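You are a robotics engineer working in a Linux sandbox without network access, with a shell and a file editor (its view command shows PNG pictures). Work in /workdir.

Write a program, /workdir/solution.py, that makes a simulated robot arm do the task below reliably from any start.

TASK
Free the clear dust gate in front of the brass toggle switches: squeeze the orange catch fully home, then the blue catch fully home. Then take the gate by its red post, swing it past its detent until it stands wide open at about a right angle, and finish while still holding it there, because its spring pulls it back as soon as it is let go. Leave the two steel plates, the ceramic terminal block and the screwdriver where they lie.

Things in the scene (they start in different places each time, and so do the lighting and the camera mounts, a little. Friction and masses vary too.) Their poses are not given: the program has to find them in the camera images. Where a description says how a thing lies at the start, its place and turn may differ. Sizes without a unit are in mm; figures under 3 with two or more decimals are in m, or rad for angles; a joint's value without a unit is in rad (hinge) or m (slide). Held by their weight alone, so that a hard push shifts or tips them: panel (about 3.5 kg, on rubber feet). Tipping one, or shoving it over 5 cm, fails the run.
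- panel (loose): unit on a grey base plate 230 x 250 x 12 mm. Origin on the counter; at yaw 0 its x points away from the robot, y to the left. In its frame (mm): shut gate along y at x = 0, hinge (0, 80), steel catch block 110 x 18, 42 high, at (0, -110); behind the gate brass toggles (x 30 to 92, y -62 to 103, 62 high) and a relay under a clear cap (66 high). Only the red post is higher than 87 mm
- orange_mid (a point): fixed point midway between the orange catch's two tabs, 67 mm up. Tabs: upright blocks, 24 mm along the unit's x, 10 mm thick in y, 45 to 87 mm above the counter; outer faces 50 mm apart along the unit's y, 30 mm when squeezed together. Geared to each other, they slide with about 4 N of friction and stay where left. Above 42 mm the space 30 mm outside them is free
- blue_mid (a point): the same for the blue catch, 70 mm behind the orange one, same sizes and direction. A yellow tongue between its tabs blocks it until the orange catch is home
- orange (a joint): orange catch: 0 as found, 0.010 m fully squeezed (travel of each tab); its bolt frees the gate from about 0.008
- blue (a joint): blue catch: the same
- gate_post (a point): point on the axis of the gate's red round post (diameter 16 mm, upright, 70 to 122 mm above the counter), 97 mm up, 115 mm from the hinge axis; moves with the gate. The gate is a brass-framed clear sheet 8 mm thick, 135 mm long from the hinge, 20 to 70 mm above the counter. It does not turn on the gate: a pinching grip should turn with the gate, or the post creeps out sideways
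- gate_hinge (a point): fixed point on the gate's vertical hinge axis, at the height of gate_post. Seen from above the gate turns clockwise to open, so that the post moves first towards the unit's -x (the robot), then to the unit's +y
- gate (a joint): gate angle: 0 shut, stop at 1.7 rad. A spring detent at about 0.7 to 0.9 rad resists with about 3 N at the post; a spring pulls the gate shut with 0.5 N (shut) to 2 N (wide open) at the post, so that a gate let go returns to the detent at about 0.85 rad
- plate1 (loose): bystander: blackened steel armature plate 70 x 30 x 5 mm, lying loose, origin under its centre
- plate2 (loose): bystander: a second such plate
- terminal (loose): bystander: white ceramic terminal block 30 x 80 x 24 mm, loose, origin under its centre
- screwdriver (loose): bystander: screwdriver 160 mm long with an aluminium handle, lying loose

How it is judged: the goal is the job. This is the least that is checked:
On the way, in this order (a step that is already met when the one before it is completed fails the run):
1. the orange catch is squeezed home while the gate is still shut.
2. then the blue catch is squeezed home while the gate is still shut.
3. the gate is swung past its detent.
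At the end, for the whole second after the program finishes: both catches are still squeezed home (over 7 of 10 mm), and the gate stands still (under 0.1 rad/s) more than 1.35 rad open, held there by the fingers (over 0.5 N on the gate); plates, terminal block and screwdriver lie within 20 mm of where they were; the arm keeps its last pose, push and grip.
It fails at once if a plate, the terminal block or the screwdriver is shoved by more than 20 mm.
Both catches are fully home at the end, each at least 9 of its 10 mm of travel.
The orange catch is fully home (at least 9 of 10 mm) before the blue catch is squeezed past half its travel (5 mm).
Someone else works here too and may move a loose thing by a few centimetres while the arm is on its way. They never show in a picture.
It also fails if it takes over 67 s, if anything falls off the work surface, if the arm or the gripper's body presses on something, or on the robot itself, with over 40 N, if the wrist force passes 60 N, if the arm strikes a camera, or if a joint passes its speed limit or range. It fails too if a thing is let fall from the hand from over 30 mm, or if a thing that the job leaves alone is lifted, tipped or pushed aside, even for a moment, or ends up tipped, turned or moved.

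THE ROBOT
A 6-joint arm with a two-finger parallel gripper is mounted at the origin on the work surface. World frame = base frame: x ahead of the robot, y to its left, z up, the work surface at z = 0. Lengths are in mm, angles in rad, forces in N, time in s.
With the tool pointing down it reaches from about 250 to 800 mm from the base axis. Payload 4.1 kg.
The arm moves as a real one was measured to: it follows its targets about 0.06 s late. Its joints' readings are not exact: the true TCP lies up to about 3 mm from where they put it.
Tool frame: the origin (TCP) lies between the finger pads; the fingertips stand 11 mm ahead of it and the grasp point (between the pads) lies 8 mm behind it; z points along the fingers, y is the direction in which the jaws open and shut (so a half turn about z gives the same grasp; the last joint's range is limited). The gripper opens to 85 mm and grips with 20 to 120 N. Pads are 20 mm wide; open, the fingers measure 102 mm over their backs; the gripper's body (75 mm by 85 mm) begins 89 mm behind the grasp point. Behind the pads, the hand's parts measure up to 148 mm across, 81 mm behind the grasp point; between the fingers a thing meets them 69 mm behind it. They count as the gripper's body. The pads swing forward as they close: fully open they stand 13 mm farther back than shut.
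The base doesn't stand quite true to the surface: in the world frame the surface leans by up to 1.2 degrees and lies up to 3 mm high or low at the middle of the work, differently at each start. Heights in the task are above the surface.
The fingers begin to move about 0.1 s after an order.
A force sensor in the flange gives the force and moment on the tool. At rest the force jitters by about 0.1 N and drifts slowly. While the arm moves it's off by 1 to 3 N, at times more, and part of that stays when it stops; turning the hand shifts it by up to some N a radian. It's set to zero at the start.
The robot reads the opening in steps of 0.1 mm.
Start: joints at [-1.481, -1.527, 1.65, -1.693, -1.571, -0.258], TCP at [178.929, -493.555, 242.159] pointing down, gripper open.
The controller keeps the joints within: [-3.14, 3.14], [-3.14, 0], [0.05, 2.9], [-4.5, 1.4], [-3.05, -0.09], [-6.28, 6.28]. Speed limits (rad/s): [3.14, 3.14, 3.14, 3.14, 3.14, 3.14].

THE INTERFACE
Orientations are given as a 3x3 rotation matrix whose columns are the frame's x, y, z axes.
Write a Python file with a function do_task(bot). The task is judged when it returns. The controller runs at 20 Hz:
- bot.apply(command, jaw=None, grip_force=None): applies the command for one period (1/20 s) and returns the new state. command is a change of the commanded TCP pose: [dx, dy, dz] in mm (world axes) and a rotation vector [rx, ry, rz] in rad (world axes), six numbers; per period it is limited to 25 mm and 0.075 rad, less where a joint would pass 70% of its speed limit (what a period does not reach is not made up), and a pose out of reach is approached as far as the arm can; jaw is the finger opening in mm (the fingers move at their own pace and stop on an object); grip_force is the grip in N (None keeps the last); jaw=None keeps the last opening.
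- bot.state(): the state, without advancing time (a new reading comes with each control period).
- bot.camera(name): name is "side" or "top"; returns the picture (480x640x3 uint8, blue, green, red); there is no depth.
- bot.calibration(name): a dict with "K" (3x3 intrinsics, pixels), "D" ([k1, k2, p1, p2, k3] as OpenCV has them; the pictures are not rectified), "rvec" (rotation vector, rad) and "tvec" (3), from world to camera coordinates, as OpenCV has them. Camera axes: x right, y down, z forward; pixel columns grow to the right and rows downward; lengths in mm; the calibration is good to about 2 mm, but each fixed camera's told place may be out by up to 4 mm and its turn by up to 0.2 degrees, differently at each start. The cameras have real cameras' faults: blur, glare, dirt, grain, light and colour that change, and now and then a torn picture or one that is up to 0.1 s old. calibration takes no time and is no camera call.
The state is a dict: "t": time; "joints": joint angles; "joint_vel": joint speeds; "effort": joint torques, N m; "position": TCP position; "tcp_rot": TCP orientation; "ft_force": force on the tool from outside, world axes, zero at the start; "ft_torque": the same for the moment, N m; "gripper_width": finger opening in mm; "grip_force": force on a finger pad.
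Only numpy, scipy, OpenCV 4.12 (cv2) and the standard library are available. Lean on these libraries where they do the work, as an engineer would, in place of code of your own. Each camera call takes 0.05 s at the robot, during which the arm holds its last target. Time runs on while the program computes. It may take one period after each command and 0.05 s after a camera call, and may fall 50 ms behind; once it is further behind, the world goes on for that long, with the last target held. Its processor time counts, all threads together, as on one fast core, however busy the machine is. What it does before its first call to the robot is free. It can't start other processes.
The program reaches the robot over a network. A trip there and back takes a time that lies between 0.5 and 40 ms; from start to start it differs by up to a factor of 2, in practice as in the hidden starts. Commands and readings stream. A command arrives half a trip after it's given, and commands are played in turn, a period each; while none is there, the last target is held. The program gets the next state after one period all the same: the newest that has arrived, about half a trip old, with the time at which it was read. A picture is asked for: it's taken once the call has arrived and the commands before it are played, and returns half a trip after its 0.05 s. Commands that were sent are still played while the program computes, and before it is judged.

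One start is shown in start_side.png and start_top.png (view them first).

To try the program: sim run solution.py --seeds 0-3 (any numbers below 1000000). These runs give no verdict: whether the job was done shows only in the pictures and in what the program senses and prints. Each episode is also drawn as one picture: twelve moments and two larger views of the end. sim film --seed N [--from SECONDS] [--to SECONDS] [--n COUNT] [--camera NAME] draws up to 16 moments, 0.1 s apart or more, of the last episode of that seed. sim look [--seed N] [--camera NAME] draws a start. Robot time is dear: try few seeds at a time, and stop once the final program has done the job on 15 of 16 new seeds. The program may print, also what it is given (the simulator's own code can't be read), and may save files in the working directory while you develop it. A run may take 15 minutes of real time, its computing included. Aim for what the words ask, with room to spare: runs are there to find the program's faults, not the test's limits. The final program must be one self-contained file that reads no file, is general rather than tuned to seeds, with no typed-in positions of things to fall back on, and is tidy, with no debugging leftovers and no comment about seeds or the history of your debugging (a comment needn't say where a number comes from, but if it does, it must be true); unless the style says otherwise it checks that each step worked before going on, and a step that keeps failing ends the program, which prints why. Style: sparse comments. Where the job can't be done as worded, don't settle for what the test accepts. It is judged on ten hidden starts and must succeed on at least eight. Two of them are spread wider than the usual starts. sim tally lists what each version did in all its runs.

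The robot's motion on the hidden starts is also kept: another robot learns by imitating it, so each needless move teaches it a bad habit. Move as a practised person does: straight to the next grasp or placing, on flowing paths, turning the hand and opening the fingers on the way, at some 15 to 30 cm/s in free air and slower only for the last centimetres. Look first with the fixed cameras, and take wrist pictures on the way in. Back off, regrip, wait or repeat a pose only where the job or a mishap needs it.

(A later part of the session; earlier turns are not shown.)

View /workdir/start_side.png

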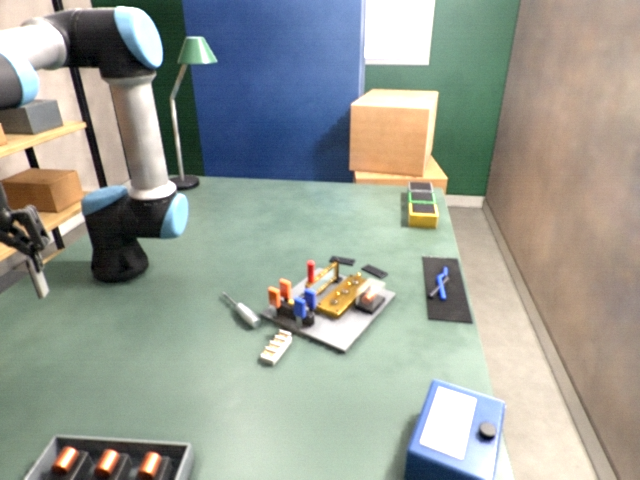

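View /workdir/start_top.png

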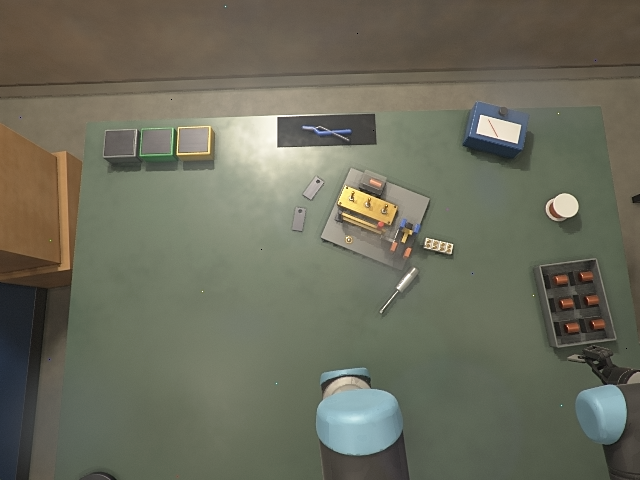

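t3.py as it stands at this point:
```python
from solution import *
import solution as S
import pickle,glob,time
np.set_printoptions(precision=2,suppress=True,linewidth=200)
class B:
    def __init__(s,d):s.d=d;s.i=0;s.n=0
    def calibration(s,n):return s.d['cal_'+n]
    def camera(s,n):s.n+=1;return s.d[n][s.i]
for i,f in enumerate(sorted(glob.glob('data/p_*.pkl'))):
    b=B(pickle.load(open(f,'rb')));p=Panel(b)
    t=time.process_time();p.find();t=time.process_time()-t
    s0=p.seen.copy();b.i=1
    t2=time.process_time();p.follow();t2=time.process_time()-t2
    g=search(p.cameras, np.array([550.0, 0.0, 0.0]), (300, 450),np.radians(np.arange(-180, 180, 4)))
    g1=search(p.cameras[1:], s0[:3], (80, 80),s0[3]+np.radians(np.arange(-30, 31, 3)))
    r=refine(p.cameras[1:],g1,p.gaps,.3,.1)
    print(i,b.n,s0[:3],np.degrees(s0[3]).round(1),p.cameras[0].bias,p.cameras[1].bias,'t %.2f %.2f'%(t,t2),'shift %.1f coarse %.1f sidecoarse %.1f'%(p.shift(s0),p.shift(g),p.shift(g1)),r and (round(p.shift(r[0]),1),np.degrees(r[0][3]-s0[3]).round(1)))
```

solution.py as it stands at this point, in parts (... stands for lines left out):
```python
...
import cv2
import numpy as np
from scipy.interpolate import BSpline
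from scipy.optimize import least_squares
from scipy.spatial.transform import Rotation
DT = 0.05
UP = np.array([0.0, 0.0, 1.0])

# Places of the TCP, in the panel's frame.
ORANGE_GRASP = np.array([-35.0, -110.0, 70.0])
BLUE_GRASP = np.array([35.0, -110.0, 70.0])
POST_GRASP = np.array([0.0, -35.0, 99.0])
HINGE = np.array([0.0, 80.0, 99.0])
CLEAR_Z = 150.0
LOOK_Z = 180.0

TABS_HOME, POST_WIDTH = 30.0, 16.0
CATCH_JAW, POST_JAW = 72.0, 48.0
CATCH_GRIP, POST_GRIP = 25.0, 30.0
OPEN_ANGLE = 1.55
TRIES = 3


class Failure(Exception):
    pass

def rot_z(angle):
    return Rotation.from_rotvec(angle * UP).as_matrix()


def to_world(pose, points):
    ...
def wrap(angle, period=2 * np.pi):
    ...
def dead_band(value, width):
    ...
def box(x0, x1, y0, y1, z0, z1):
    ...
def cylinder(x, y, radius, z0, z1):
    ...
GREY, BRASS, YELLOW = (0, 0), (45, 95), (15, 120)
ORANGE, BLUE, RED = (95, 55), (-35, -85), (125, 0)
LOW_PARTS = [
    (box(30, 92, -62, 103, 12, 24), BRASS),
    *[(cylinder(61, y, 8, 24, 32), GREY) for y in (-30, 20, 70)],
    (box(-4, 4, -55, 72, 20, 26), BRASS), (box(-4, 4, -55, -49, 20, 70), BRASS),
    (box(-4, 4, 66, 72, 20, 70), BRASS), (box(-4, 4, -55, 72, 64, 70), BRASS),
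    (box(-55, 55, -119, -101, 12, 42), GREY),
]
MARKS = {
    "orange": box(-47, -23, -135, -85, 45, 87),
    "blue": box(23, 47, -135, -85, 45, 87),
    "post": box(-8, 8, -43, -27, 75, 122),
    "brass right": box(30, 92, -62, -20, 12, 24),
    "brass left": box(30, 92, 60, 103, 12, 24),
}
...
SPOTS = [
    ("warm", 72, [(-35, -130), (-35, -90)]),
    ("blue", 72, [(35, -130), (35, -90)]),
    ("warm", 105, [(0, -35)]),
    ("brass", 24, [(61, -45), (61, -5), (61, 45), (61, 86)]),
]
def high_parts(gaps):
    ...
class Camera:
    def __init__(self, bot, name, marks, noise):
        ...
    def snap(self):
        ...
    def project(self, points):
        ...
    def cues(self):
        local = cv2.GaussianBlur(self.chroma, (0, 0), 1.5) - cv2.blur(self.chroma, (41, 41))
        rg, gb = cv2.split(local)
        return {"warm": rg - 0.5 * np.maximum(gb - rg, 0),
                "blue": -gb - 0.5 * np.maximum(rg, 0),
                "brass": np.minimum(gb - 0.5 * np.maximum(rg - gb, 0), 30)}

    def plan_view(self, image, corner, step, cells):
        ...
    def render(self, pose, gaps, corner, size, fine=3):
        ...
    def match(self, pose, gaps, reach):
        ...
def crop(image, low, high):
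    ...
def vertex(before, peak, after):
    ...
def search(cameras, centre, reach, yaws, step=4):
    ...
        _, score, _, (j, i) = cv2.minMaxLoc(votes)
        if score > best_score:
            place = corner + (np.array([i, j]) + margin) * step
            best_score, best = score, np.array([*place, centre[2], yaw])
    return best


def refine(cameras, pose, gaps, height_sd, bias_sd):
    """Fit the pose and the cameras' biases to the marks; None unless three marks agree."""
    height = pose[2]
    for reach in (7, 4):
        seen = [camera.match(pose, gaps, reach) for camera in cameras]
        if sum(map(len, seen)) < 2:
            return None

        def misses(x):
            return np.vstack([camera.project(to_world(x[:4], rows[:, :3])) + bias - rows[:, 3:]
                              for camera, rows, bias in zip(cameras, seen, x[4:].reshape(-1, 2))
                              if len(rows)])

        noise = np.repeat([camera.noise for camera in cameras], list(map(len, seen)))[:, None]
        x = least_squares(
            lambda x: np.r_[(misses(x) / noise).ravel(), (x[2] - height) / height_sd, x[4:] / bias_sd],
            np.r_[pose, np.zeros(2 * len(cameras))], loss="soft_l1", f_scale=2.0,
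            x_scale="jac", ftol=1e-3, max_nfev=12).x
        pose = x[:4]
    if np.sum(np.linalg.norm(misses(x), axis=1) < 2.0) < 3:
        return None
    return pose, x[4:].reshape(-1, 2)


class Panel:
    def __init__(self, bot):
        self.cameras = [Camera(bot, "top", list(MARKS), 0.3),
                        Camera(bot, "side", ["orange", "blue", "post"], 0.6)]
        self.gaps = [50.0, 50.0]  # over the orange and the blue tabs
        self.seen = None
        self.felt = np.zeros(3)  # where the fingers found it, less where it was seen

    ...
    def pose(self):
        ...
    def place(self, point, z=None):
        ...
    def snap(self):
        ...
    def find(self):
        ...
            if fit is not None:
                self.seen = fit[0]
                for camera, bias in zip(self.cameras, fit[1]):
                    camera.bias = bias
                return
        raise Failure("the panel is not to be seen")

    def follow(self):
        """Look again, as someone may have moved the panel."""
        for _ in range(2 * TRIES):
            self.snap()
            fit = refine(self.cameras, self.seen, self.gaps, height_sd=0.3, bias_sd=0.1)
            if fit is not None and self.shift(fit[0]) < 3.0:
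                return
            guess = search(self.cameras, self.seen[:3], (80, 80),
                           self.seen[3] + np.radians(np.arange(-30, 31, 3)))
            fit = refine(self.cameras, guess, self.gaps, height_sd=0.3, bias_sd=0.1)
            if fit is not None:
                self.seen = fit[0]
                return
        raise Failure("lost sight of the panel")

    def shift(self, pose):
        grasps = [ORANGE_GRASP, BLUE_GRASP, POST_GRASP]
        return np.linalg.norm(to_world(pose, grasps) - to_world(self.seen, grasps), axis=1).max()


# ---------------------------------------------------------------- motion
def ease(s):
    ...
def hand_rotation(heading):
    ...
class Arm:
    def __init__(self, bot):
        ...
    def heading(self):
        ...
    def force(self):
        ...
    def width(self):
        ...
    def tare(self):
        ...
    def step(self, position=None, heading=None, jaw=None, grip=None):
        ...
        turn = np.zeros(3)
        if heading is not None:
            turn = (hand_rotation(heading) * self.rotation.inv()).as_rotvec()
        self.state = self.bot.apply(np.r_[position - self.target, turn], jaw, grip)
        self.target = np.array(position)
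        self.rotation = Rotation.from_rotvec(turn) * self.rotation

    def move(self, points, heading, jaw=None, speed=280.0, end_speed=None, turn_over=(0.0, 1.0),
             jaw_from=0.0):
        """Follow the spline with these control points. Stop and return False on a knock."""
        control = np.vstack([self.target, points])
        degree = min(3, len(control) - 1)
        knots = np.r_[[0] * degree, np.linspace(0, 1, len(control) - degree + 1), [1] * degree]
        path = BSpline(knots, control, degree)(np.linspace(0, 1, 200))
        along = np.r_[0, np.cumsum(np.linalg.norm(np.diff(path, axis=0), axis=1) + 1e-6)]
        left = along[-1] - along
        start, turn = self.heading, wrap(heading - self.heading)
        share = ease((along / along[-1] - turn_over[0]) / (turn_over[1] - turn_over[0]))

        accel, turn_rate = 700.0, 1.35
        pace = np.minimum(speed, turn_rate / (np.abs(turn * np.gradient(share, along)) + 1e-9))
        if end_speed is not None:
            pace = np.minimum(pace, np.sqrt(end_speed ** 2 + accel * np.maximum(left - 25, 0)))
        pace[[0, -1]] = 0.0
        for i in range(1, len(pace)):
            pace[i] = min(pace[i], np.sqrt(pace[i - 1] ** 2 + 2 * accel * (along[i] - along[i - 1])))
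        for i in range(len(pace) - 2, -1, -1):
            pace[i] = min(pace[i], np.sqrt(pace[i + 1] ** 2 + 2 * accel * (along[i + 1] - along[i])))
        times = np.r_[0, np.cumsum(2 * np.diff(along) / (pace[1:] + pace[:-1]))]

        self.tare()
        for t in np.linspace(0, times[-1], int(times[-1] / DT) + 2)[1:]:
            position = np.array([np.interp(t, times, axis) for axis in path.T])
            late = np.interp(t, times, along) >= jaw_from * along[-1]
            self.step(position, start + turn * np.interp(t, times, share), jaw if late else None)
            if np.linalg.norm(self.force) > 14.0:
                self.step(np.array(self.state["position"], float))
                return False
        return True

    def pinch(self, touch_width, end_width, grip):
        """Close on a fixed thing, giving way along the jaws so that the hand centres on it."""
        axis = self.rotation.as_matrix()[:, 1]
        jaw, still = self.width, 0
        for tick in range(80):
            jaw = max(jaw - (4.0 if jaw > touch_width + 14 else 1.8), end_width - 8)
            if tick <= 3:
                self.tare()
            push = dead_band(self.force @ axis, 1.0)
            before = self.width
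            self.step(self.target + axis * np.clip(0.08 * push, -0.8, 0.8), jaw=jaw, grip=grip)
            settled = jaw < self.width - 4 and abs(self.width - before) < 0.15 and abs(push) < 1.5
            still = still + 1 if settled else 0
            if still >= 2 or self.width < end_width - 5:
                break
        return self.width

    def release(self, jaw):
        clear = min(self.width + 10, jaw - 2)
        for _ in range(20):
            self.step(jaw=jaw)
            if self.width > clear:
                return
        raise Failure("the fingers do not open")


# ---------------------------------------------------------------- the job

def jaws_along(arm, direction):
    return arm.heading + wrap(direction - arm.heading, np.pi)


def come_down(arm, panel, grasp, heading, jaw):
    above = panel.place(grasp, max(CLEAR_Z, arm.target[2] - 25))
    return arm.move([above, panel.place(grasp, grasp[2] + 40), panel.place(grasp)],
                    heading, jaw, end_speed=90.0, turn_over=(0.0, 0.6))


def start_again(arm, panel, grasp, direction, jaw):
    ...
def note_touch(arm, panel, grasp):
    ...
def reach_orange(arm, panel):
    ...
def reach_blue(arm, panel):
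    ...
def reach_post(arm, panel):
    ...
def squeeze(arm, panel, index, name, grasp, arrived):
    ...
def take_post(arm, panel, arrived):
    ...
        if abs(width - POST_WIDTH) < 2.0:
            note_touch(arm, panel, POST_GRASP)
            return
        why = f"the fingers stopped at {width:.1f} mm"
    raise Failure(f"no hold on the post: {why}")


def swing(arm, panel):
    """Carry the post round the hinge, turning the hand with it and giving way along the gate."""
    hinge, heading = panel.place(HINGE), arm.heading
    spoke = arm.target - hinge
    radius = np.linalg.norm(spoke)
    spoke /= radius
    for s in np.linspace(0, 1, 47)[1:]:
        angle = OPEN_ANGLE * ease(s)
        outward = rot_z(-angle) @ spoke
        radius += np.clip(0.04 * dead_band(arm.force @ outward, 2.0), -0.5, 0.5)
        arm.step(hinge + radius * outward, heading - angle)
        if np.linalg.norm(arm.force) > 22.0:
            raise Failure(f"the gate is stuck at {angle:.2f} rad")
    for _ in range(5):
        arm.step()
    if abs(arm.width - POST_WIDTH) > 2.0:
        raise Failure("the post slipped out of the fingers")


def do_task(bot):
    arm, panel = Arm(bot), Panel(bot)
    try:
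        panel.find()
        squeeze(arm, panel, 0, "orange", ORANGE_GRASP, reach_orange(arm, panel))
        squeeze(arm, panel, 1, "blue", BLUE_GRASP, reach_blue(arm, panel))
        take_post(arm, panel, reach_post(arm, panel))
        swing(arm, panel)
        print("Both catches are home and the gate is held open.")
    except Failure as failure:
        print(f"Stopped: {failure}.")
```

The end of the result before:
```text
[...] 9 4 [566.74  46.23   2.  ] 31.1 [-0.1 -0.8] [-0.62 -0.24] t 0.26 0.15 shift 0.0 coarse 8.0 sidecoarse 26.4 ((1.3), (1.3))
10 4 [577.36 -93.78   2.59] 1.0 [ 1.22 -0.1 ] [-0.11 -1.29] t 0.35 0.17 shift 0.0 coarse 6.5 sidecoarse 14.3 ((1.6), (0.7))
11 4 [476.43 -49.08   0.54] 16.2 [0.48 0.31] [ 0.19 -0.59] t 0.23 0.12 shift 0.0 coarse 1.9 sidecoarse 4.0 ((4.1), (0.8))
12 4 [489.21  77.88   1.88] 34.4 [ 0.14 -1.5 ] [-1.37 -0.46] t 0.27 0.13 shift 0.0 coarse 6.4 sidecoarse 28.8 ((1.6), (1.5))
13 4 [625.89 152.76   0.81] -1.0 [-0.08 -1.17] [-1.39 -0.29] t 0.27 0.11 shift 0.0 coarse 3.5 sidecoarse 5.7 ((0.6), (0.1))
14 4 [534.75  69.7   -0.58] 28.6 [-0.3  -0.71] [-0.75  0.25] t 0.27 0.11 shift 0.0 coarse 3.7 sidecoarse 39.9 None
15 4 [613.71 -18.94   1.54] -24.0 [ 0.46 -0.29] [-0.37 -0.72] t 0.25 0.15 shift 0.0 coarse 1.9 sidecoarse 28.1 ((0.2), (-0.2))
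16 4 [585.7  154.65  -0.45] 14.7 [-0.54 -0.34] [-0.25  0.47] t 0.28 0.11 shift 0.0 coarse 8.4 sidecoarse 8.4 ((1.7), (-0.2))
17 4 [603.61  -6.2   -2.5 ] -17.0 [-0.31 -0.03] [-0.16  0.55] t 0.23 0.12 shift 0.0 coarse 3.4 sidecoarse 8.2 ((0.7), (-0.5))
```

```bash
cd /workdir; cat > mkdev.py <<'E'
import sys
src=open('solution.py').read()
src+='''

_real=do_task
import pickle,time
np.set_printoptions(precision=1,suppress=True,linewidth=200)
class _B:
    def __init__(s,b): s.b=b;s.log=[];s.ims=[];s.ev=[]
    def state(s): return s.b.state()
    def calibration(s,n): return s.b.calibration(n)
    def camera(s,n):
        im=s.b.camera(n); s.ims.append((n,s.b.state()['t'],im)); return im
    def apply(s,c,j=None,g=None):
        st=s.b.apply(c,j,g); s.log.append((np.array(c),j,st)); return st
def _wrap(owner,name):
    f=getattr(owner,name) if owner else globals()[name]
    def g(*a,**k):
        t0=_b.state()['t'];n0=len(_b.log); r=f(*a,**k); ex=''
        if owner is Panel: ex=(a[0].seen[:3],float(np.degrees(a[0].seen[3]).round(1)))
        if name=='note_touch': ex=a[1].felt@rot_z(a[1].seen[3])
        if name=='swing': ex=np.abs(np.array([l[2]['ft_force']-a[0].zero for l in _b.log[n0:]])).max(0),float(round(a[0].width,1))
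        _b.ev.append((name,n0,len(_b.log)))
        if name not in ('move',) or not r: print('%s %.2f-%.2f'%(name,t0,_b.state()['t']),r if r is not None else '',ex)
        return r
    setattr(owner,name,g) if owner else globals().__setitem__(name,g)
for o,n in((Panel,'find'),(Panel,'follow'),(Arm,'move'),(Arm,'pinch'),(None,'note_touch'),(None,'swing')):_wrap(o,n)
def do_task(bot):
    global _b
    _b=_B(bot)
    #HOOK
    try:_real(_b)
    finally:
        cal={n:bot.calibration(n) for n in('top','side')}
        f='data/r_%d.pkl'%(abs(cal['top']['tvec'][1])*1000); print(f)
        pickle.dump(dict(log=_b.log,ims=_b.ims,ev=_b.ev,cal=cal),open(f,'wb'))
'''
if len(sys.argv)>1: src=src.replace('#HOOK',sys.argv[1])
open('dev.py','w').write(src)
E
python3 mkdev.py; sim run dev.py --seeds 0-1
```

```text
seed 0: ran (13.36 s, 0.13 s of it while the program computed)
  peaks (forces smoothed over 0.04 s; joint_speed as a share of its limit): {'wrist_N': 14.83, 'joint_speed': 0.21}
  printed:
    find 0.00-0.21  (array([576.4,  27.5,   1. ]), -3.6)
    follow 2.61-2.75  (array([576.4,  27.5,   1. ]), -3.6)
    pinch 3.75-5.05 27.712999999999997 
    follow 6.05-6.19  (array([576.4,  27.5,   1. ]), -3.6)
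    pinch 7.19-8.54 27.712999999999997 
    follow 9.54-9.74  (array([576.4,  27.5,   1. ]), -3.6)
    pinch 10.74-12.04 27.712999999999997 
    Stopped: the orange catch is not home: the fingers stopped at 27.7 mm.
    data/r_541839.pkl
seed 1: ran (14.07 s, 0.13 s of it while the program computed)
  peaks (forces smoothed over 0.04 s; joint_speed as a share of its limit): {'wrist_N': 18.87, 'joint_speed': 0.39}
  printed:
    find 0.00-0.20  (array([586.9, 232.6,  -3.5]), 46.9)
    follow 3.40-3.53  (array([586.9, 232.6,  -3.5]), 46.9)
    pinch 4.53-5.83 27.712999999999997 
    follow 6.83-7.03  (array([586.9, 232.6,  -3.5]), 46.9)
    pinch 8.03-9.32 27.82 
    follow 10.32-10.46  (array([586.9, 232.6,  -3.5]), 46.9)
    pinch 11.46-12.76 27.82 
    Stopped: the orange catch is not home: the fingers stopped at 27.8 mm.
    data/r_539251.pkl
seed 0 drawn, picture: /workdir/pics/film_20_0.png
seed 1 drawn, picture: /workdir/pics/film_20_1.png
2 run
```

```bash
cd /workdir; cat > show.py <<'E'
import pickle,sys,numpy as np
np.set_printoptions(precision=1,suppress=True,linewidth=200,sign=' ')
d=pickle.load(open(sys.argv[1],'rb'));a,b=float(sys.argv[2]),float(sys.argv[3])
cmd=np.array([178.929,-493.555,242.159])
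for c,j,s in d['log']:
    cmd=cmd+c[:3];R=s['tcp_rot']
    if a<=s['t']<=b: print('%.2f'%s['t'],s['position'],'err',(cmd-s['position'])@R,'jaw',j and round(j,1),'%.1f g%.1f'%(s['gripper_width'],s['grip_force']),'F',s['ft_force']@R,'dy %.2f'%(c[:3]@R[:,1]))
E
python3 show.py data/r_541839.pkl 2.3 5.4; echo; python3 show.py data/r_539251.pkl 4.4 6.0;  python3 show.py data/r_539251.pkl 8 9.4
```

View /workdir/pics/film_20_0.png

```text
2.31 [ 506.7 -112.7  194.9] err [  8.2 -11.5   3.6] jaw 72.0 72.0 g0.0 F [-4.   1.1 -0.5] dy -8.67
2.36 [ 514.  -104.2  192. ] err [ 7.1 -9.6  3.4] jaw 72.0 72.0 g0.0 F [-5.1  1.2  1.1] dy -7.22
2.41 [520.1 -97.  189.3] err [ 5.8 -7.7  3.1] jaw 72.0 72.0 g0.0 F [-4.3  1.5  0.8] dy -5.81
2.46 [525.2 -91.1 186.8] err [ 4.6 -5.9  2.7] jaw 72.0 72.0 g0.0 F [-4.4  1.3  0.8] dy -4.45
2.51 [529.1 -86.5 184.6] err [ 3.3 -4.2  2.1] jaw 72.0 72.0 g0.0 F [-4.9  2.2  1.1] dy -3.12
2.56 [531.9 -83.2 182.8] err [ 2.1 -2.6  1.4] jaw 72.0 72.0 g0.0 F [-4.3  1.5  0.1] dy -1.84
2.61 [533.7 -81.1 181.7] err [ 0.9 -1.   0.6] jaw 72.0 72.0 g0.0 F [-4.1  1.7  0.8] dy -0.64
2.80 [534.7 -80.1 180.9] err [-0.   0.1  0.8] jaw 72.0 72.0 g0.0 F [-4.7  2.4  0.1] dy 0.00
2.85 [534.8 -80.2 180.3] err [-0.1 -0.   2.8] jaw 72.0 72.0 g0.0 F [-5.2  2.9 -0.6] dy -0.00
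2.90 [534.8 -80.2 178.3] err [-0.1 -0.   5. ] jaw 72.0 72.0 g0.0 F [-4.3  2.4 -1.1] dy -0.00
2.95 [534.9 -80.2 174.5] err [-0.2 -0.1  7.4] jaw 72.0 72.0 g0.0 F [-4.5  1.8 -1.8] dy -0.00
3.00 [534.9 -80.2 168.9] err [-0.2 -0.1  9.5] jaw 72.0 72.0 g0.0 F [-4.9  2.9 -0.9] dy -0.00
3.05 [534.9 -80.2 161.6] err [-0.3 -0.1 11.8] jaw 72.0 72.0 g0.0 F [-3.9  2.4 -1.1] dy -0.00
3.10 [534.9 -80.2 152.7] err [-0.3 -0.1 13. ] jaw 72.0 72.0 g0.0 F [-4.5  1.4 -1. ] dy -0.00
3.15 [534.8 -80.2 142.7] err [-0.2 -0.  12.3] jaw 72.0 72.0 g0.0 F [-4.7  2.1  0.9] dy -0.00
3.20 [534.7 -80.1 132.9] err [-0.   0.  11.1] jaw 72.0 72.0 g0.0 F [-5.5  2.4  0.5] dy 0.00
3.25 [534.6 -80.1 124.1] err [ 0.1  0.   9.9] jaw 72.0 72.0 g0.0 F [-4.7  2.3 -0.2] dy 0.00
3.30 [534.6 -80.1 116.2] err [ 0.1  0.   8.7] jaw 72.0 72.0 g0.0 F [-5.2  2.1  1.2] dy 0.00
3.35 [534.6 -80.1 109.2] err [ 0.1  0.   7.6] jaw 72.0 72.0 g0.0 F [-5.2  2.9 -0.1] dy 0.00
3.40 [534.6 -80.1 103.1] err [ 0.1  0.   6.5] jaw 72.0 72.0 g0.0 F [-5.7  2.1  0. ] dy 0.00
3.45 [534.6 -80.1  97.8] err [ 0.1  0.   5.7] jaw 72.0 72.0 g0.0 F [-5.5  1.9 -0.5] dy 0.00
3.50 [534.6 -80.1  93.2] err [ 0.1  0.   5.5] jaw 72.0 72.0 g0.0 F [-5.   1.2  0.1] dy 0.00
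3.55 [534.7 -80.1  88.7] err [ 0.   0.   5.6] jaw 72.0 72.0 g0.0 F [-5.1  2.1  0.4] dy 0.00
3.60 [534.7 -80.1  84.3] err [ 0.   0.   5.6] jaw 72.0 72.0 g0.0 F [-5.4  2.3  0.8] dy 0.00
3.65 [534.7 -80.1  79.9] err [-0.  -0.   5.4] jaw 72.0 72.0 g0.0 F [-5.2  1.9  0.5] dy -0.00
3.70 [534.6 -80.1  75.7] err [ 0.   0.   3.8] jaw 72.0 72.0 g0.0 F [-5.   2.   0.8] dy 0.00
3.75 [534.5 -80.1  72.7] err [ 0.1  0.   1.6] jaw 72.0 72.0 g0.0 F [-5.   1.6  2. ] dy 0.00
3.80 [534.5 -80.1  71.2] err [ 0.2  0.   0.1] jaw 68.0 72.0 g0.0 F [-4.9  2.4  0.6] dy 0.00
3.85 [534.5 -80.1  70.8] err [ 0.2  0.  -0.2] jaw 64.0 72.0 g0.0 F [-5.   2.5 -0.1] dy 0.00
3.90 [534.6 -80.1  70.9] err [ 0.1  0.  -0.1] jaw 60.0 68.9 g0.0 F [-4.8  2.7  0.2] dy 0.00
3.95 [534.7 -80.1  71. ] err [ 0.   0.  -0.1] jaw 58.2 64.9 g0.0 F [-5.   2.2 -0. ] dy 0.00
4.00 [534.7 -80.1  71. ] err [ 0. -0. -0.] jaw 56.4 60.9 g0.0 F [-5.4  2.1  0.1] dy 0.00
4.05 [534.7 -80.1  71. ] err [ 0. -0. -0.] jaw 54.6 58.4 g0.0 F [-5.1  2.3  0.1] dy 0.00
4.10 [534.7 -80.1  71. ] err [ 0. -0. -0.] jaw 52.8 56.6 g0.0 F [-5.2  2.4 -0.1] dy 0.00
4.15 [534.7 -80.1  71. ] err [-0. -0. -0.] jaw 51.0 54.8 g0.2 F [-5.4  1.9 -0.4] dy 0.00
4.20 [534.7 -80.5  71.2] err [-0.1 -0.3  0.2] jaw 49.2 53.1 g2.1 F [-6.6  6.2 -3.9] dy 0.00
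4.25 [534.8 -80.7  71.3] err [-0.1 -0.4  0.3] jaw 47.4 51.3 g2.0 F [-5.6  6.  -3.9] dy 0.20
4.30 [534.8 -80.9  71.4] err [-0.2 -0.4  0.4] jaw 45.6 49.4 g2.0 F [-5.3  5.9 -3.6] dy 0.18
4.35 [534.8 -81.1  71.4] err [-0.2 -0.4  0.4] jaw 43.8 47.7 g2.0 F [-5.3  6.3 -3.4] dy 0.18
4.40 [534.9 -81.3  71.5] err [-0.3 -0.4  0.4] jaw 42.0 45.9 g2.0 F [-5.5  5.9 -3.5] dy 0.20
4.45 [534.9 -81.5  71.5] err [-0.3 -0.4  0.4] jaw 40.2 44.1 g2.0 F [-4.9  5.8 -3.2] dy 0.18
4.50 [534.9 -81.7  71.5] err [-0.3 -0.4  0.4] jaw 38.4 42.3 g2.0 F [-4.7  5.9 -3.6] dy 0.16
4.55 [534.9 -81.8  71.5] err [-0.3 -0.4  0.4] jaw 36.6 40.4 g2.0 F [-4.7  5.8 -3.8] dy 0.18
4.60 [534.9 -82.   71.5] err [-0.3 -0.4  0.4] jaw 34.8 38.7 g2.0 F [-4.7  5.8 -3.6] dy 0.16
4.65 [534.9 -82.2  71.5] err [-0.3 -0.4  0.4] jaw 33.0 36.9 g2.0 F [-4.8  5.8 -3.5] dy 0.16
4.70 [534.9 -82.4  71.5] err [-0.3 -0.4  0.4] jaw 31.2 35.1 g2.0 F [-5.1  5.6 -3.8] dy 0.16
4.75 [534.8 -82.4  71.5] err [-0.3 -0.4  0.4] jaw 29.4 33.3 g2.0 F [-4.8  5.1 -3.9] dy 0.15
4.80 [534.8 -82.5  71.5] err [-0.3 -0.3  0.4] jaw 27.6 31.5 g2.0 F [-4.8  3.9 -3.3] dy 0.11
4.85 [534.8 -82.5  71.4] err [-0.3 -0.3  0.4] jaw 25.8 29.7 g5.2 F [-5.7  4.3 -7.1] dy 0.01
4.90 [534.9 -82.6  71.7] err [-0.4 -0.4  0.6] jaw 24.0 28.2 g19.6 F [ -8.9   3.8 -11.7] dy 0.05
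4.95 [534.9 -82.6  71.8] err [-0.4 -0.4  0.7] jaw 22.2 27.7 g24.4 F [ -8.4   3.7 -11.2] dy 0.00
5.00 [534.9 -82.6  71.8] err [-0.4 -0.4  0.7] jaw 22.0 27.7 g24.3 F [ -8.6   3.8 -10.9] dy 0.00
5.05 [534.9 -82.6  71.8] err [-0.4 -0.4  0.8] jaw 22.0 27.7 g24.3 F [ -8.7   4.  -10.9] dy 0.01
5.10 [534.9 -82.6  71.8] err [-0.4 -0.4  0.8] jaw 72.0 27.7 g24.3 F [ -8.4   4.  -10.6] dy 0.00
5.15 [534.9 -82.6  71.8] err [-0.4 -0.4  0.8] jaw 72.0 27.7 g24.3 F [ -8.6   3.9 -10.7] dy 0.00
5.20 [534.8 -82.5  71.5] err [-0.2 -0.2  0.5] jaw 72.0 31.2 g0.0 F [-5.8  2.   1.4] dy 0.00
5.25 [534.6 -82.3  71.2] err [-0.  -0.1  0.1] jaw 72.0 38.6 g0.0 F [-5.3  2.5  0.3] dy 0.00
5.30 [534.5 -82.2  71.1] err [ 0.  -0.  -0.8] jaw None 46.1 g0.0 F [-4.8  1.7  0.9] dy -0.00
5.35 [534.4 -82.2  71.7] err [ 0.1  0.  -2.8] jaw None 53.6 g0.0 F [-5.   1.5  0.6] dy -0.00
5.40 [534.3 -82.2  73.7] err [ 0.2  0.  -5.1] jaw None 61.1 g0.0 F [-5.2  1.7  2.1] dy -0.00

4.43 [ 643.4  131.9   75.3] err [-0.   0.   5.4] jaw 72.0 72.0 g0.0 F [ 2.3  1.9 -0.1] dy -0.00
4.48 [ 643.3  131.9   71.1] err [-0.  -0.   3.7] jaw 72.0 72.0 g0.0 F [ 2.   2.   0.1] dy -0.00
4.53 [ 643.2  131.9   68. ] err [-0.1 -0.1  1.5] jaw 72.0 72.0 g0.0 F [ 1.8  2.3  1. ] dy -0.00
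4.58 [ 643.2  131.9   66.5] err [-0.1 -0.1  0. ] jaw 68.0 72.0 g0.0 F [ 1.7  2.3  0.1] dy 0.00
4.63 [ 643.2  131.9   66.2] err [-0.1 -0.1 -0.3] jaw 64.0 72.0 g0.0 F [ 1.7  2.4 -0.3] dy 0.00
4.68 [ 643.3  131.9   66.3] err [-0.  -0.  -0.2] jaw 60.0 68.9 g0.0 F [ 1.7  2.6 -0.3] dy 0.00
4.73 [ 643.4  131.9   66.4] err [-0.  -0.  -0.1] jaw 58.2 64.9 g0.0 F [ 2.1  2.5 -0.3] dy 0.00
4.78 [ 643.6  131.7   66.6] err [ 0.   0.2  0.1] jaw 56.4 61.0 g1.9 F [ 2.3 -1.3 -3.7] dy 0.00
4.83 [ 644.   131.4   67. ] err [ 0.1  0.5  0.5] jaw 54.6 58.5 g2.0 F [ 2.1 -1.7 -4.6] dy -0.23
4.88 [ 644.2  131.2   67.1] err [ 0.1  0.5  0.6] jaw 52.8 56.7 g2.0 F [ 2.1 -1.9 -4.2] dy -0.26
4.93 [ 644.4  131.1   67.1] err [ 0.1  0.5  0.7] jaw 51.0 54.9 g2.0 F [ 2.1 -1.7 -4.3] dy -0.28
4.98 [ 644.6  130.9   67.2] err [ 0.1  0.5  0.7] jaw 49.2 53.1 g2.0 F [ 2.7 -2.1 -4.3] dy -0.26
5.03 [ 644.8  130.8   67.2] err [ 0.1  0.5  0.7] jaw 47.4 51.3 g2.0 F [ 1.9 -2.  -4.3] dy -0.30
5.08 [ 645.   130.6   67.2] err [ 0.1  0.5  0.7] jaw 45.6 49.4 g2.0 F [ 1.7 -1.4 -4.3] dy -0.29
5.13 [ 645.2  130.4   67.2] err [ 0.1  0.5  0.7] jaw 43.8 47.7 g2.0 F [ 1.3 -1.9 -4.5] dy -0.24
5.18 [ 645.4  130.2   67.2] err [ 0.1  0.5  0.7] jaw 42.0 45.9 g2.0 F [ 1.5 -1.3 -4.9] dy -0.28
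5.23 [ 645.6  130.    67.2] err [ 0.1  0.5  0.7] jaw 40.2 44.1 g2.0 F [ 1.1 -1.2 -4.8] dy -0.24
5.28 [ 645.8  129.9   67.2] err [ 0.1  0.5  0.7] jaw 38.4 42.3 g2.0 F [ 1.3 -1.2 -4.2] dy -0.22
5.33 [ 645.9  129.7   67.2] err [ 0.1  0.5  0.7] jaw 36.6 40.4 g2.0 F [ 1.2 -1.  -4.4] dy -0.23
5.38 [ 646.1  129.5   67.2] err [ 0.1  0.6  0.7] jaw 34.8 38.7 g2.0 F [ 1.4 -1.3 -4.9] dy -0.21
5.43 [ 646.3  129.4   67.2] err [ 0.1  0.5  0.7] jaw 33.0 36.9 g2.0 F [ 1.6 -1.7 -4.6] dy -0.23
5.48 [ 646.4  129.2   67.2] err [ 0.1  0.5  0.7] jaw 31.2 35.1 g2.0 F [ 1.4 -1.1 -4.4] dy -0.26
5.53 [ 646.8  128.9   67.3] err [ 0.2  0.8  0.8] jaw 29.4 33.3 g3.7 F [ 1.3 -5.4 -4.3] dy -0.22
5.58 [ 647.3  128.4   67.5] err [ 0.2  0.9  1. ] jaw 27.6 31.6 g5.3 F [ 1.6 -8.1 -3.8] dy -0.56
5.63 [ 647.9  127.9   67.6] err [ 0.1  0.9  1.1] jaw 25.8 29.7 g6.0 F [ 1.3 -9.7 -3.8] dy -0.78
5.68 [ 648.2  127.6   67.8] err [ 0.2  0.6  1.3] jaw 24.0 28.2 g20.0 F [  4.7  -1.6 -12.5] dy -0.80
5.73 [ 648.4  127.5   67.8] err [ 0.2  0.5  1.3] jaw 22.2 27.7 g24.2 F [  5.6   2.9 -16.1] dy -0.26
5.78 [ 648.5  127.4   67.8] err [ 0.2  0.6  1.3] jaw 22.0 27.7 g24.0 F [  6.2   3.9 -16.1] dy 0.00
5.83 [ 648.5  127.4   67.8] err [ 0.2  0.6  1.3] jaw 22.0 27.7 g23.9 F [  6.3   3.5 -15.8] dy 0.02
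5.88 [ 648.5  127.4   67.8] err [ 0.2  0.6  1.3] jaw 72.0 27.7 g23.9 F [  6.2   3.3 -15.4] dy 0.00
5.93 [ 648.5  127.5   67.8] err [ 0.2  0.6  1.3] jaw 72.0 27.7 g23.9 F [  6.3   3.  -15.2] dy 0.00
5.98 [ 648.3  127.5   67.5] err [ 0.2  0.4  1. ] jaw 72.0 31.4 g0.0 F [ 3.3  3.2 -0.3] dy 0.00
8.03 [ 643.2  131.9   68. ] err [-0.1 -0.1  1.5] jaw 72.0 72.0 g0.0 F [ 1.7  2.5  0.5] dy -0.00
8.07 [ 643.2  131.9   66.5] err [-0.1 -0.1  0. ] jaw 68.0 72.0 g0.0 F [ 1.7  2.9 -0.3] dy 0.00
8.12 [ 643.2  131.9   66.2] err [-0.1 -0.1 -0.3] jaw 64.0 72.0 g0.0 F [ 1.6  2.2 -0.8] dy 0.00
8.18 [ 643.3  131.9   66.3] err [-0.  -0.  -0.2] jaw 60.0 68.9 g0.0 F [ 1.5  2.6 -1.1] dy 0.00
8.22 [ 643.4  131.9   66.4] err [-0.  -0.  -0.1] jaw 58.2 64.9 g0.0 F [ 2.   2.5 -1. ] dy 0.00
8.28 [ 643.4  131.9   66.5] err [-0.  0. -0.] jaw 56.4 60.9 g0.0 F [ 1.9  2.8 -0.6] dy 0.00
8.32 [ 643.4  131.9   66.5] err [-0.  0. -0.] jaw 54.6 58.4 g0.0 F [ 1.6  2.5 -0.9] dy 0.00
8.38 [ 643.4  131.9   66.5] err [ 0. -0. -0.] jaw 52.8 56.6 g0.0 F [ 1.9  2.8 -0.8] dy 0.00
8.43 [ 643.4  131.9   66.5] err [-0.  0. -0.] jaw 51.0 54.8 g0.0 F [ 2.1  2.5 -0.7] dy 0.00
8.47 [ 643.4  131.9   66.5] err [-0.  0. -0.] jaw 49.2 53.1 g0.0 F [ 1.8  2.4 -0.7] dy 0.00
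8.53 [ 643.4  131.9   66.5] err [-0.  0. -0.] jaw 47.4 51.3 g0.0 F [ 1.7  2.6 -0.7] dy 0.00
8.57 [ 643.4  131.9   66.5] err [-0.  0. -0.] jaw 45.6 49.4 g0.0 F [ 2.1  2.5 -0.8] dy 0.00
8.62 [ 643.4  131.9   66.5] err [-0. -0. -0.] jaw 43.8 47.6 g0.0 F [ 1.9  2.1 -0.9] dy 0.00
8.68 [ 643.4  131.9   66.5] err [-0. -0. -0.] jaw 42.0 45.8 g0.0 F [ 1.8  2.6 -1. ] dy 0.00
8.72 [ 643.4  131.9   66.5] err [-0.  0. -0.] jaw 40.2 44.1 g0.0 F [ 1.6  2.6 -0.8] dy 0.00
8.78 [ 643.6  131.7   66.6] err [ 0.   0.2  0.1] jaw 38.4 42.3 g1.8 F [ 2.2 -1.2 -0.8] dy 0.00
8.82 [ 644.   131.3   66.9] err [ 0.   0.6  0.4] jaw 36.6 40.6 g3.9 F [ 2.1 -5.7 -0.2] dy -0.22
8.88 [ 644.5  130.8   67.1] err [-0.   0.7  0.6] jaw 34.8 38.7 g5.5 F [ 1.8 -8.7 -0.4] dy -0.58
8.93 [ 645.1  130.3   67.2] err [-0.   0.7  0.7] jaw 33.0 36.9 g5.1 F [ 3.  -7.6 -1.2] dy -0.80
8.97 [ 645.6  129.7   67.3] err [-0.1  0.8  0.9] jaw 31.2 35.2 g5.3 F [ 3.1 -7.8 -2.4] dy -0.73
9.03 [ 646.3  129.1   67.5] err [-0.   0.9  1. ] jaw 29.4 33.4 g5.4 F [ 3.5 -9.2 -3.4] dy -0.75
9.07 [ 646.9  128.5   67.6] err [-0.   1.   1.1] jaw 27.6 31.6 g5.6 F [ 3.9 -9.6 -4.6] dy -0.80
9.12 [ 647.6  127.9   67.7] err [-0.   1.1  1.2] jaw 25.8 29.7 g5.8 F [ 4.4 -9.4 -6.1] dy -0.80
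9.18 [ 647.9  127.7   67.9] err [ 0.   0.7  1.4] jaw 24.0 28.2 g20.2 F [  7.3  -2.1 -15.2] dy -0.80
9.22 [ 648.1  127.5   68. ] err [ 0.   0.7  1.5] jaw 22.2 27.8 g23.9 F [  7.7   2.4 -18.2] dy -0.29
9.28 [ 648.2  127.5   68. ] err [ 0.1  0.8  1.5] jaw 22.0 27.8 g23.7 F [  8.5   4.3 -18.2] dy 0.00
9.32 [ 648.2  127.5   68. ] err [ 0.1  0.8  1.5] jaw 22.0 27.8 g23.7 F [  8.4   3.9 -18. ] dy 0.06
9.38 [ 648.2  127.5   68. ] err [ 0.1  0.8  1.5] jaw 72.0 27.8 g23.7 F [  8.8   2.8 -17.5] dy 0.00
```

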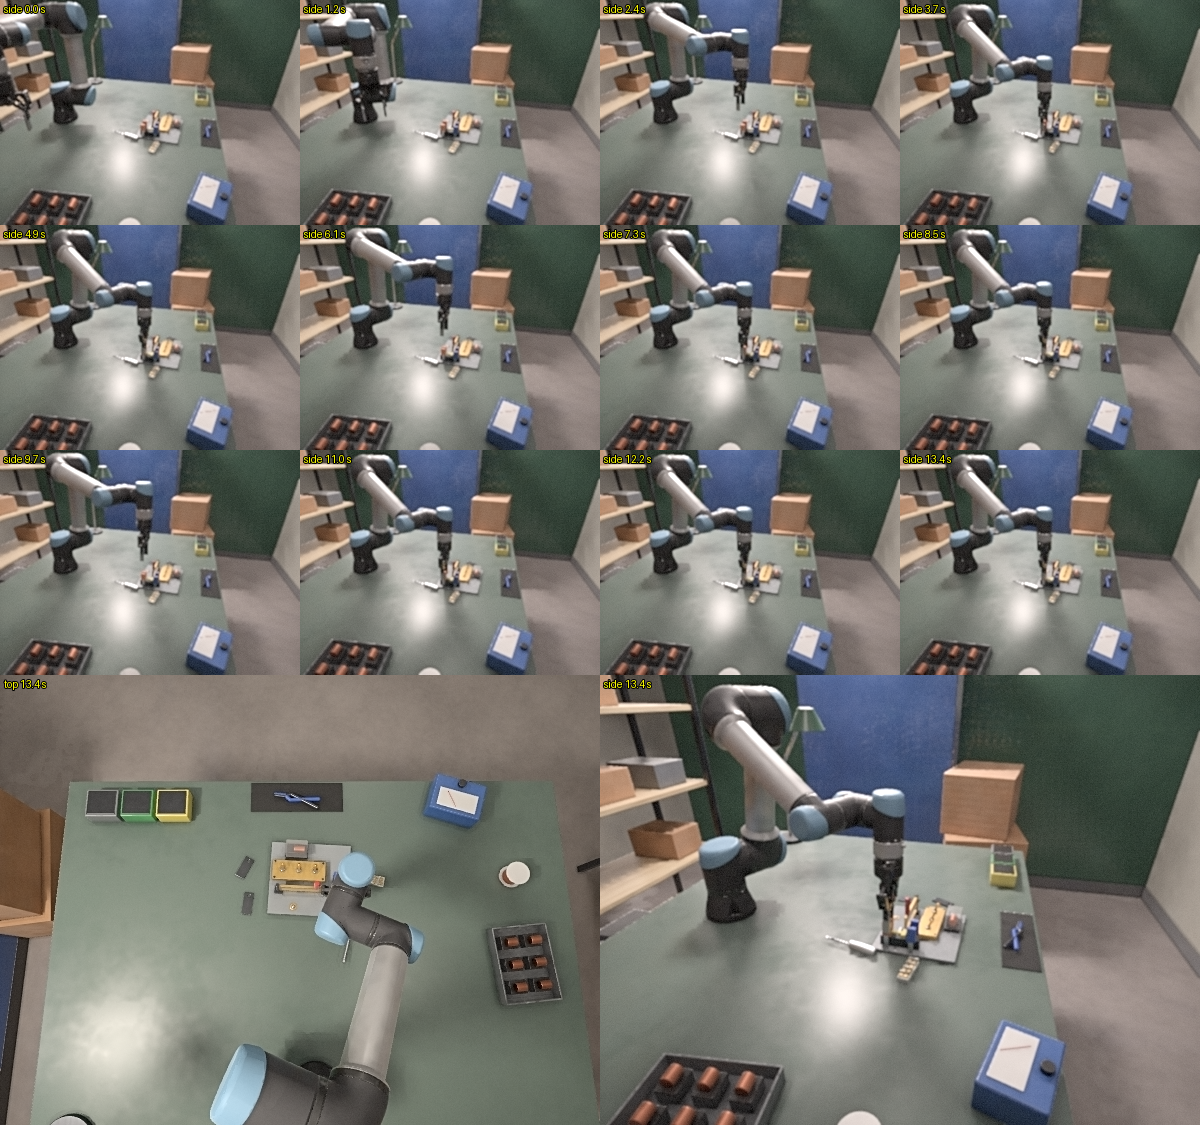

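```bash
cd /workdir; python3 - <<'E'
s=open('solution.py').read()
def rep(a,b):
    global s
    assert s.count(a)==1,a
    s=s.replace(a,b)
def between(a,b,new):
    global s
    i=s.index(a);j=s.index(b,i);s=s[:i]+new+s[j:]
rep("    return Rotation.from_rotvec(angle * UP).as_matrix()","    return cv2.Rodrigues(angle * UP)[0]")
rep("""TABS_HOME, POST_WIDTH = 30.0, 16.0
CATCH_JAW, POST_JAW = 72.0, 48.0
CATCH_GRIP, POST_GRIP = 25.0, 30.0
""","""TABS_APART, TABS_HOME, POST_WIDTH = 50.0, 30.0, 16.0
ORANGE_JAW, BLUE_JAW, POST_JAW = 76.0, 68.0, 48.0
GRIP = 25.0
SQUASH = 2.3  # under this grip the opening reads so much less than the thing's width
""")
rep("[50.0, 50.0]","[TABS_APART, TABS_APART]")
rep("for reach in (7, 4):","for reach in reaches:")
rep("height_sd, bias_sd):","height_sd=0.3, bias_sd=0.1, reaches=(12, 6, 3)):")
rep('''"brass": np.minimum(gb - 0.5 * np.maximum(rg - gb, 0), 30)}''','''"brass": np.minimum(gb - 0.5 * np.maximum(rg - gb, 0), 30)
                * ("brass left" in self.marks)}''')
between("    def follow(self):","    def shift(",'''    def unmoved(self):
        """A glance with the side camera, which the arm does not block."""
        side = self.cameras[1]
        side.snap()
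        rows = side.match(self.seen, self.gaps, 4)
        if len(rows) < 2:
            return False
        misses = side.project(to_world(self.seen, rows[:, :3])) - rows[:, 3:]
        return np.sum(np.linalg.norm(misses, axis=1) < 1.5) >= 2

    def follow(self):
        for _ in range(2 * TRIES):
            self.snap()
            guess = search(self.cameras, self.seen[:3], (80, 80),
                           self.seen[3] + np.radians(np.arange(-30, 31, 3)))
            fit = refine(self.cameras, guess, self.gaps)
            if fit is not None:
                self.seen = fit[0]
                return
        raise Failure("lost sight of the panel")

''')
between("    def shift(","\n\n# -----","")
s=s.replace('sight of the panel")\n\n\n\n','sight of the panel")\n\n\n')
between("    def move(","    def release(",'''    def move(self, points, heading, jaw=None, speed=280.0, end_speed=None, turn_over=(0.0, 1.0),
             glance=None):
        """Follow the spline with these control points; False if it was cut short.

        A knock stops the move. glance is (height, check): the arm eases off as it comes
        down through that height and goes on only if the check holds.
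        """
        control = np.vstack([self.target, points])
        degree = min(3, len(control) - 1)
        knots = np.r_[[0] * degree, np.linspace(0, 1, len(control) - degree + 1), [1] * degree]
        path = BSpline(knots, control, degree)(np.linspace(0, 1, 300))
        along = np.r_[0, np.cumsum(np.linalg.norm(np.diff(path, axis=0), axis=1) + 1e-6)]
        start, turn = self.heading, wrap(heading - self.heading)
        share = ease((along / along[-1] - turn_over[0]) / (turn_over[1] - turn_over[0]))

        limit = np.minimum(speed, TURN_RATE / (np.abs(turn * np.gradient(share, along)) + 1e-9))
        if end_speed is not None:
            limit[along[-1] - along < 25] = end_speed
        if glance is not None:
            limit[np.argmax(path[:, 2] <= glance[0])] = GLANCE_SPEED
        limit[[0, -1]] = 0.0
        pace = np.sqrt((limit ** 2 + 2 * ACCEL * np.abs(along[:, None] - along)).min(1))
        times = np.r_[0, np.cumsum(2 * np.diff(along) / (pace[1:] + pace[:-1]))]

        self.tare()
        for t in np.linspace(0, times[-1], int(times[-1] / DT) + 2)[1:]:
            position = np.array([np.interp(t, times, axis) for axis in path.T])
            self.step(position, start + turn * np.interp(t, times, share), jaw)
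            if np.linalg.norm(self.force) > KNOCK:
                self.step(np.array(self.state["position"], float))
                return False
            self.zero += 0.1 * self.force  # the sensor's offset wanders during a move
            if glance is not None and position[2] <= glance[0]:
                if not glance[1]():
                    return False
                glance = None
        return True

    def pinch(self, touch_width, end_width):
        """Close on a fixed thing, giving way so that the hand centres on it; the opening."""
        axis = self.rotation.as_matrix()[:, 1]
        jaw, still = self.width, 0
        for tick in range(80):
            jaw = max(jaw - (4.0 if jaw > touch_width + 14 else 2.0), end_width - 9)
            if tick <= 2:
                self.tare()
            push, lift = dead_band(self.force @ axis, 1.0), dead_band(self.force[2], 2.0)
            gain = 0.18 if self.width > end_width + 5 else 0.04
            give = axis * np.clip(gain * push, -1.0, 1.0) + UP * np.clip(0.04 * lift, -0.4, 0.4)
            before = self.width
            self.step(self.target + give, jaw=jaw, grip=GRIP)
            firm = self.state["grip_force"] > 0.7 * GRIP and abs(self.width - before) < 0.25
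            still = still + 1 if firm and abs(push) < 2.0 else 0
            if still >= 2 or self.width < end_width - 7:
                break
        return self.width + SQUASH

''')
rep("TRIES = 3\n","TRIES = 3\n\nACCEL, TURN_RATE, GLANCE_SPEED = 700.0, 1.35, 70.0\nKNOCK = 12.0\n")
rep("LOOK_Z = 180.0","LOOK_Z = 160.0")
between("def come_down(","def swing(",'''def come_down(arm, panel, grasp, direction, jaw):
    """Look afresh from clear above the panel, then go to the grasp."""
    if arm.width < jaw - 12:
        arm.release(jaw)
    if arm.target[2] < panel.pose[2] + LOOK_Z - 10:
        arm.move([np.r_[arm.target[:2], panel.pose[2] + LOOK_Z]], arm.heading, jaw)
    panel.follow()
    points = [panel.place(grasp, CLEAR_Z), panel.place(grasp, CLEAR_Z - 10), panel.place(grasp)]
    return arm.move(points, jaws_along(arm, panel.pose[3] + direction), jaw,
                    end_speed=80.0, turn_over=(0.0, 0.5))


def note_touch(arm, panel, grasp):
    axis = arm.rotation.as_matrix()[:, 1]
    panel.felt += axis * (axis @ (arm.target - panel.place(grasp)))


def reach_orange(arm, panel):
    above = panel.place(ORANGE_GRASP, arm.target[2] - 10)
    back = arm.target - above
    points = [above + 0.5 * back, above + 110 * back / np.linalg.norm(back), above,
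              panel.place(ORANGE_GRASP, CLEAR_Z), panel.place(ORANGE_GRASP)]
    return arm.move(points, jaws_along(arm, panel.pose[3] + np.pi / 2), ORANGE_JAW, end_speed=80.0,
                    turn_over=(0.0, 0.8), glance=(panel.pose[2] + LOOK_Z, panel.unmoved))


def reach_blue(arm, panel):
    arm.release(BLUE_JAW)
    points = [arm.target + 45 * UP, panel.place(BLUE_GRASP) + 45 * UP, panel.place(BLUE_GRASP)]
    return arm.move(points, arm.heading, speed=180.0, end_speed=90.0)


def reach_post(arm, panel):
    arm.release(POST_JAW)
    heading = jaws_along(arm, panel.pose[3] + np.pi / 2) + np.pi / 2
    points = [arm.target + 45 * UP, panel.place(BLUE_GRASP, CLEAR_Z),
              panel.place(POST_GRASP, CLEAR_Z + 10), panel.place(POST_GRASP, CLEAR_Z - 10),
              panel.place(POST_GRASP)]
    return arm.move(points, heading, speed=200.0, end_speed=80.0, turn_over=(0.12, 0.88))


def squeeze(arm, panel, index, name, grasp, jaw, arrived):
    for _ in range(TRIES):
        if not (arrived or come_down(arm, panel, grasp, np.pi / 2, jaw)):
            why = "the fingers met something on the way down"
            continue
        width = arm.pinch(TABS_APART, TABS_HOME)
        if abs(width - TABS_HOME) < 1.2:
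            panel.gaps[index] = TABS_HOME
            note_touch(arm, panel, grasp)
            return
        arrived, why = False, f"the fingers closed to {width:.1f} mm"
    raise Failure(f"the {name} catch is not home: {why}")


def take_post(arm, panel, arrived):
    for _ in range(TRIES):
        if not (arrived or come_down(arm, panel, POST_GRASP, 0.0, POST_JAW)):
            why = "the fingers met something on the way down"
            continue
        width = arm.pinch(POST_WIDTH, POST_WIDTH)
        if abs(width - POST_WIDTH) < 3.0:
            note_touch(arm, panel, POST_GRASP)
            return
        arrived, why = False, f"the fingers closed to {width:.1f} mm"
    raise Failure(f"no hold on the post: {why}")


''')
rep("abs(arm.width - POST_WIDTH) > 2.0","abs(arm.width + SQUASH - POST_WIDTH) > 3.0")
rep("ORANGE_GRASP, reach_orange","ORANGE_GRASP, ORANGE_JAW, reach_orange")
rep("BLUE_GRASP, reach_blue","BLUE_GRASP, BLUE_JAW, reach_blue")
open('solution.py','w').write(s)
E
sed -i "s/(Panel,'follow'),/(Panel,'follow'),(Panel,'unmoved'),/" mkdev.py
cat > t3.py <<'E'
from solution import *
import pickle,glob,time
np.set_printoptions(precision=2,suppress=True,linewidth=200)
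class B:
    def __init__(s,d):s.d=d;s.i=0;s.n=0
    def calibration(s,n):return s.d['cal_'+n]
    def camera(s,n):s.n+=1;return s.d[n][s.i]
for i,f in enumerate(sorted(glob.glob('data/p_*.pkl'))):
    b=B(pickle.load(open(f,'rb')));p=Panel(b)
    t=time.process_time();p.find();t=time.process_time()-t
    s0=p.seen.copy();b.i=1
    G=[ORANGE_GRASP,BLUE_GRASP,POST_GRASP];sh=lambda q:np.linalg.norm(to_world(q,G)-to_world(s0,G),axis=1).max()
    t2=time.process_time();u=p.unmoved();t2=time.process_time()-t2
    fp=0
    for a in np.arange(12)*np.pi/6:
        p.seen=s0+[12*np.cos(a),12*np.sin(a),0,0];fp+=p.unmoved()
    g1=search(p.cameras[1:], s0[:3], (80, 80),s0[3]+np.radians(np.arange(-30, 31, 3)))
    r=refine(p.cameras[1:],g1,p.gaps)
    print(i,s0[:3],np.degrees(s0[3]).round(1),'t %.2f %.2f'%(t,t2),u,fp,'sidecoarse %.1f'%(sh(g1)),r and (round(sh(r[0]),1),np.degrees(r[0][3]-s0[3]).round(1)))
E
OMP_NUM_THREADS=1 python3 t3.py | sed 's/np.float64//g'; python3 mkdev.py; sim run dev.py --seeds 2-4
```

```text
0 [586.88 232.37  -3.42] 46.9 t 0.52 0.02 True 0 sidecoarse 22.7 ((2.0), (1.2))
1 [576.46  27.46   0.9 ] -3.6 t 0.42 0.02 True 0 sidecoarse 5.7 ((2.0), (1.2))
2 [513.7  -13.99  -0.07] -11.9 t 0.44 0.04 True 0 sidecoarse 9.9 ((0.3), (0.1))
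3 [571.96 111.92   1.1 ] 18.0 t 0.45 0.03 True 0 sidecoarse 16.0 ((1.7), (0.5))
4 [574.84 -73.59  -0.32] -24.6 t 0.46 0.03 True 0 sidecoarse 9.6 ((1.3), (1.4))
5 [490.97  83.71  -2.52] -8.1 t 0.47 0.03 True 0 sidecoarse 2.9 ((1.3), (0.9))
6 [519.58   8.4    2.32] 7.8 t 0.46 0.03 True 0 sidecoarse 20.4 ((0.6), (0.2))
7 [565.75 197.96  -0.91] -11.0 t 0.48 0.03 True 0 sidecoarse 10.8 ((1.4), (-0.2))
8 [643.56 -27.07  -0.76] -20.6 t 0.46 0.03 True 0 sidecoarse 24.1 ((1.2), (-1.2))
9 [566.77  46.2    1.83] 31.0 t 0.45 0.03 True 0 sidecoarse 5.7 ((1.7), (1.2))
10 [577.31 -93.81   2.65] 1.1 t 0.48 0.03 True 0 sidecoarse 18.2 ((1.2), (0.6))
11 [476.46 -49.07   0.44] 16.2 t 0.44 0.03 True 0 sidecoarse 3.6 ((3.9), (0.7))
12 [489.29  78.07   1.45] 34.4 t 0.48 0.03 True 0 sidecoarse 22.4 ((1.6), (1.6))
13 [625.82 152.74   0.8 ] -0.9 t 0.47 0.03 True 0 sidecoarse 8.3 ((0.5), (0.1))
14 [534.67  69.76  -0.52] 28.6 t 0.42 0.03 True 0 sidecoarse 28.7 None
15 [613.66 -18.93   1.55] -24.0 t 0.42 0.03 True 0 sidecoarse 20.3 ((0.3), (-0.3))
16 [585.83 154.88  -0.66] 14.6 t 0.43 0.02 True 0 sidecoarse 44.6 ((1.6), (0.2))
17 [603.6   -6.23  -2.21] -17.1 t 0.41 0.03 True 0 sidecoarse 8.5 ((0.9), (-0.1))
seed 2: ran (14.22 s, 0.15 s of it while the program computed)
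  peaks (forces smoothed over 0.04 s; joint_speed as a share of its limit): {'wrist_N': 14.17, 'joint_speed': 0.4}
  printed:
    find 0.00-0.28  (array([513.7, -13.9,  -0.1]), -11.9)
    unmoved 2.48-2.55 True (array([513.7, -13.9,  -0.1]), -11.9)
    pinch 3.30-4.60 29.585 
    note_touch 4.60-4.60  [-0.  -1.8  0. ]
    pinch 5.80-7.00 29.692 
    note_touch 7.00-7.00  [-0.  -1.8  0. ]
    pinch 9.15-10.35 16.531 
    note_touch 10.35-10.35  [-2.6 -1.8  0. ]
    swing 10.35-12.90  (array([ 4.1,  6.3, 13.9]), 14.2)
    Both catches are home and the gate is held open.
    data/r_544573.pkl
seed 3: ran (14.21 s, 0.12 s of it while the program computed)
  peaks (forces smoothed over 0.04 s; joint_speed as a share of its limit): {'wrist_N': 13.32, 'joint_speed': 0.4}
  printed:
    find 0.00-0.26  (array([574.8, -73.6,  -0.4]), -24.6)
    unmoved 2.41-2.48 True (array([574.8, -73.6,  -0.4]), -24.6)
    pinch 3.23-4.53 29.585 
    note_touch 4.53-4.53  [ 0. -0.  0.]
    pinch 5.78-6.98 29.692 
    note_touch 6.98-6.98  [-0.   0.4  0. ]
    pinch 9.18-10.33 16.637999999999998 
    note_touch 10.33-10.33  [-2.   0.4  0. ]
    swing 10.33-12.88  (array([ 4.3,  4.2, 13. ]), 14.2)
    Both catches are home and the gate is held open.
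    data/r_522653.pkl
seed 4: ran (14.36 s, 0.15 s of it while the program computed)
  peaks (forces smoothed over 0.04 s; joint_speed as a share of its limit): {'wrist_N': 11.08, 'joint_speed': 0.41}
  printed:
    find 0.00-0.28  (array([572.1, 111.9,   1.2]), 18.0)
    unmoved 3.02-3.09 True (array([572.1, 111.9,   1.2]), 18.0)
    pinch 3.84-5.14 29.692 
    note_touch 5.14-5.14  [ 0.  -1.8  0. ]
    pinch 6.34-7.54 29.799 
    note_touch 7.54-7.54  [ 0.  -1.8  0. ]
    pinch 9.69-10.49 16.745 
    note_touch 10.49-10.49  [ 0.  -1.8  0. ]
    swing 10.49-13.04  (array([ 7.2,  4.9, 11.4]), 14.4)
    Both catches are home and the gate is held open.
    data/r_548469.pkl
seed 2 drawn, picture: /workdir/pics/film_23_2.png
seed 3 drawn, picture: /workdir/pics/film_23_3.png
seed 4 drawn, picture: /workdir/pics/film_23_4.png
3 run
```

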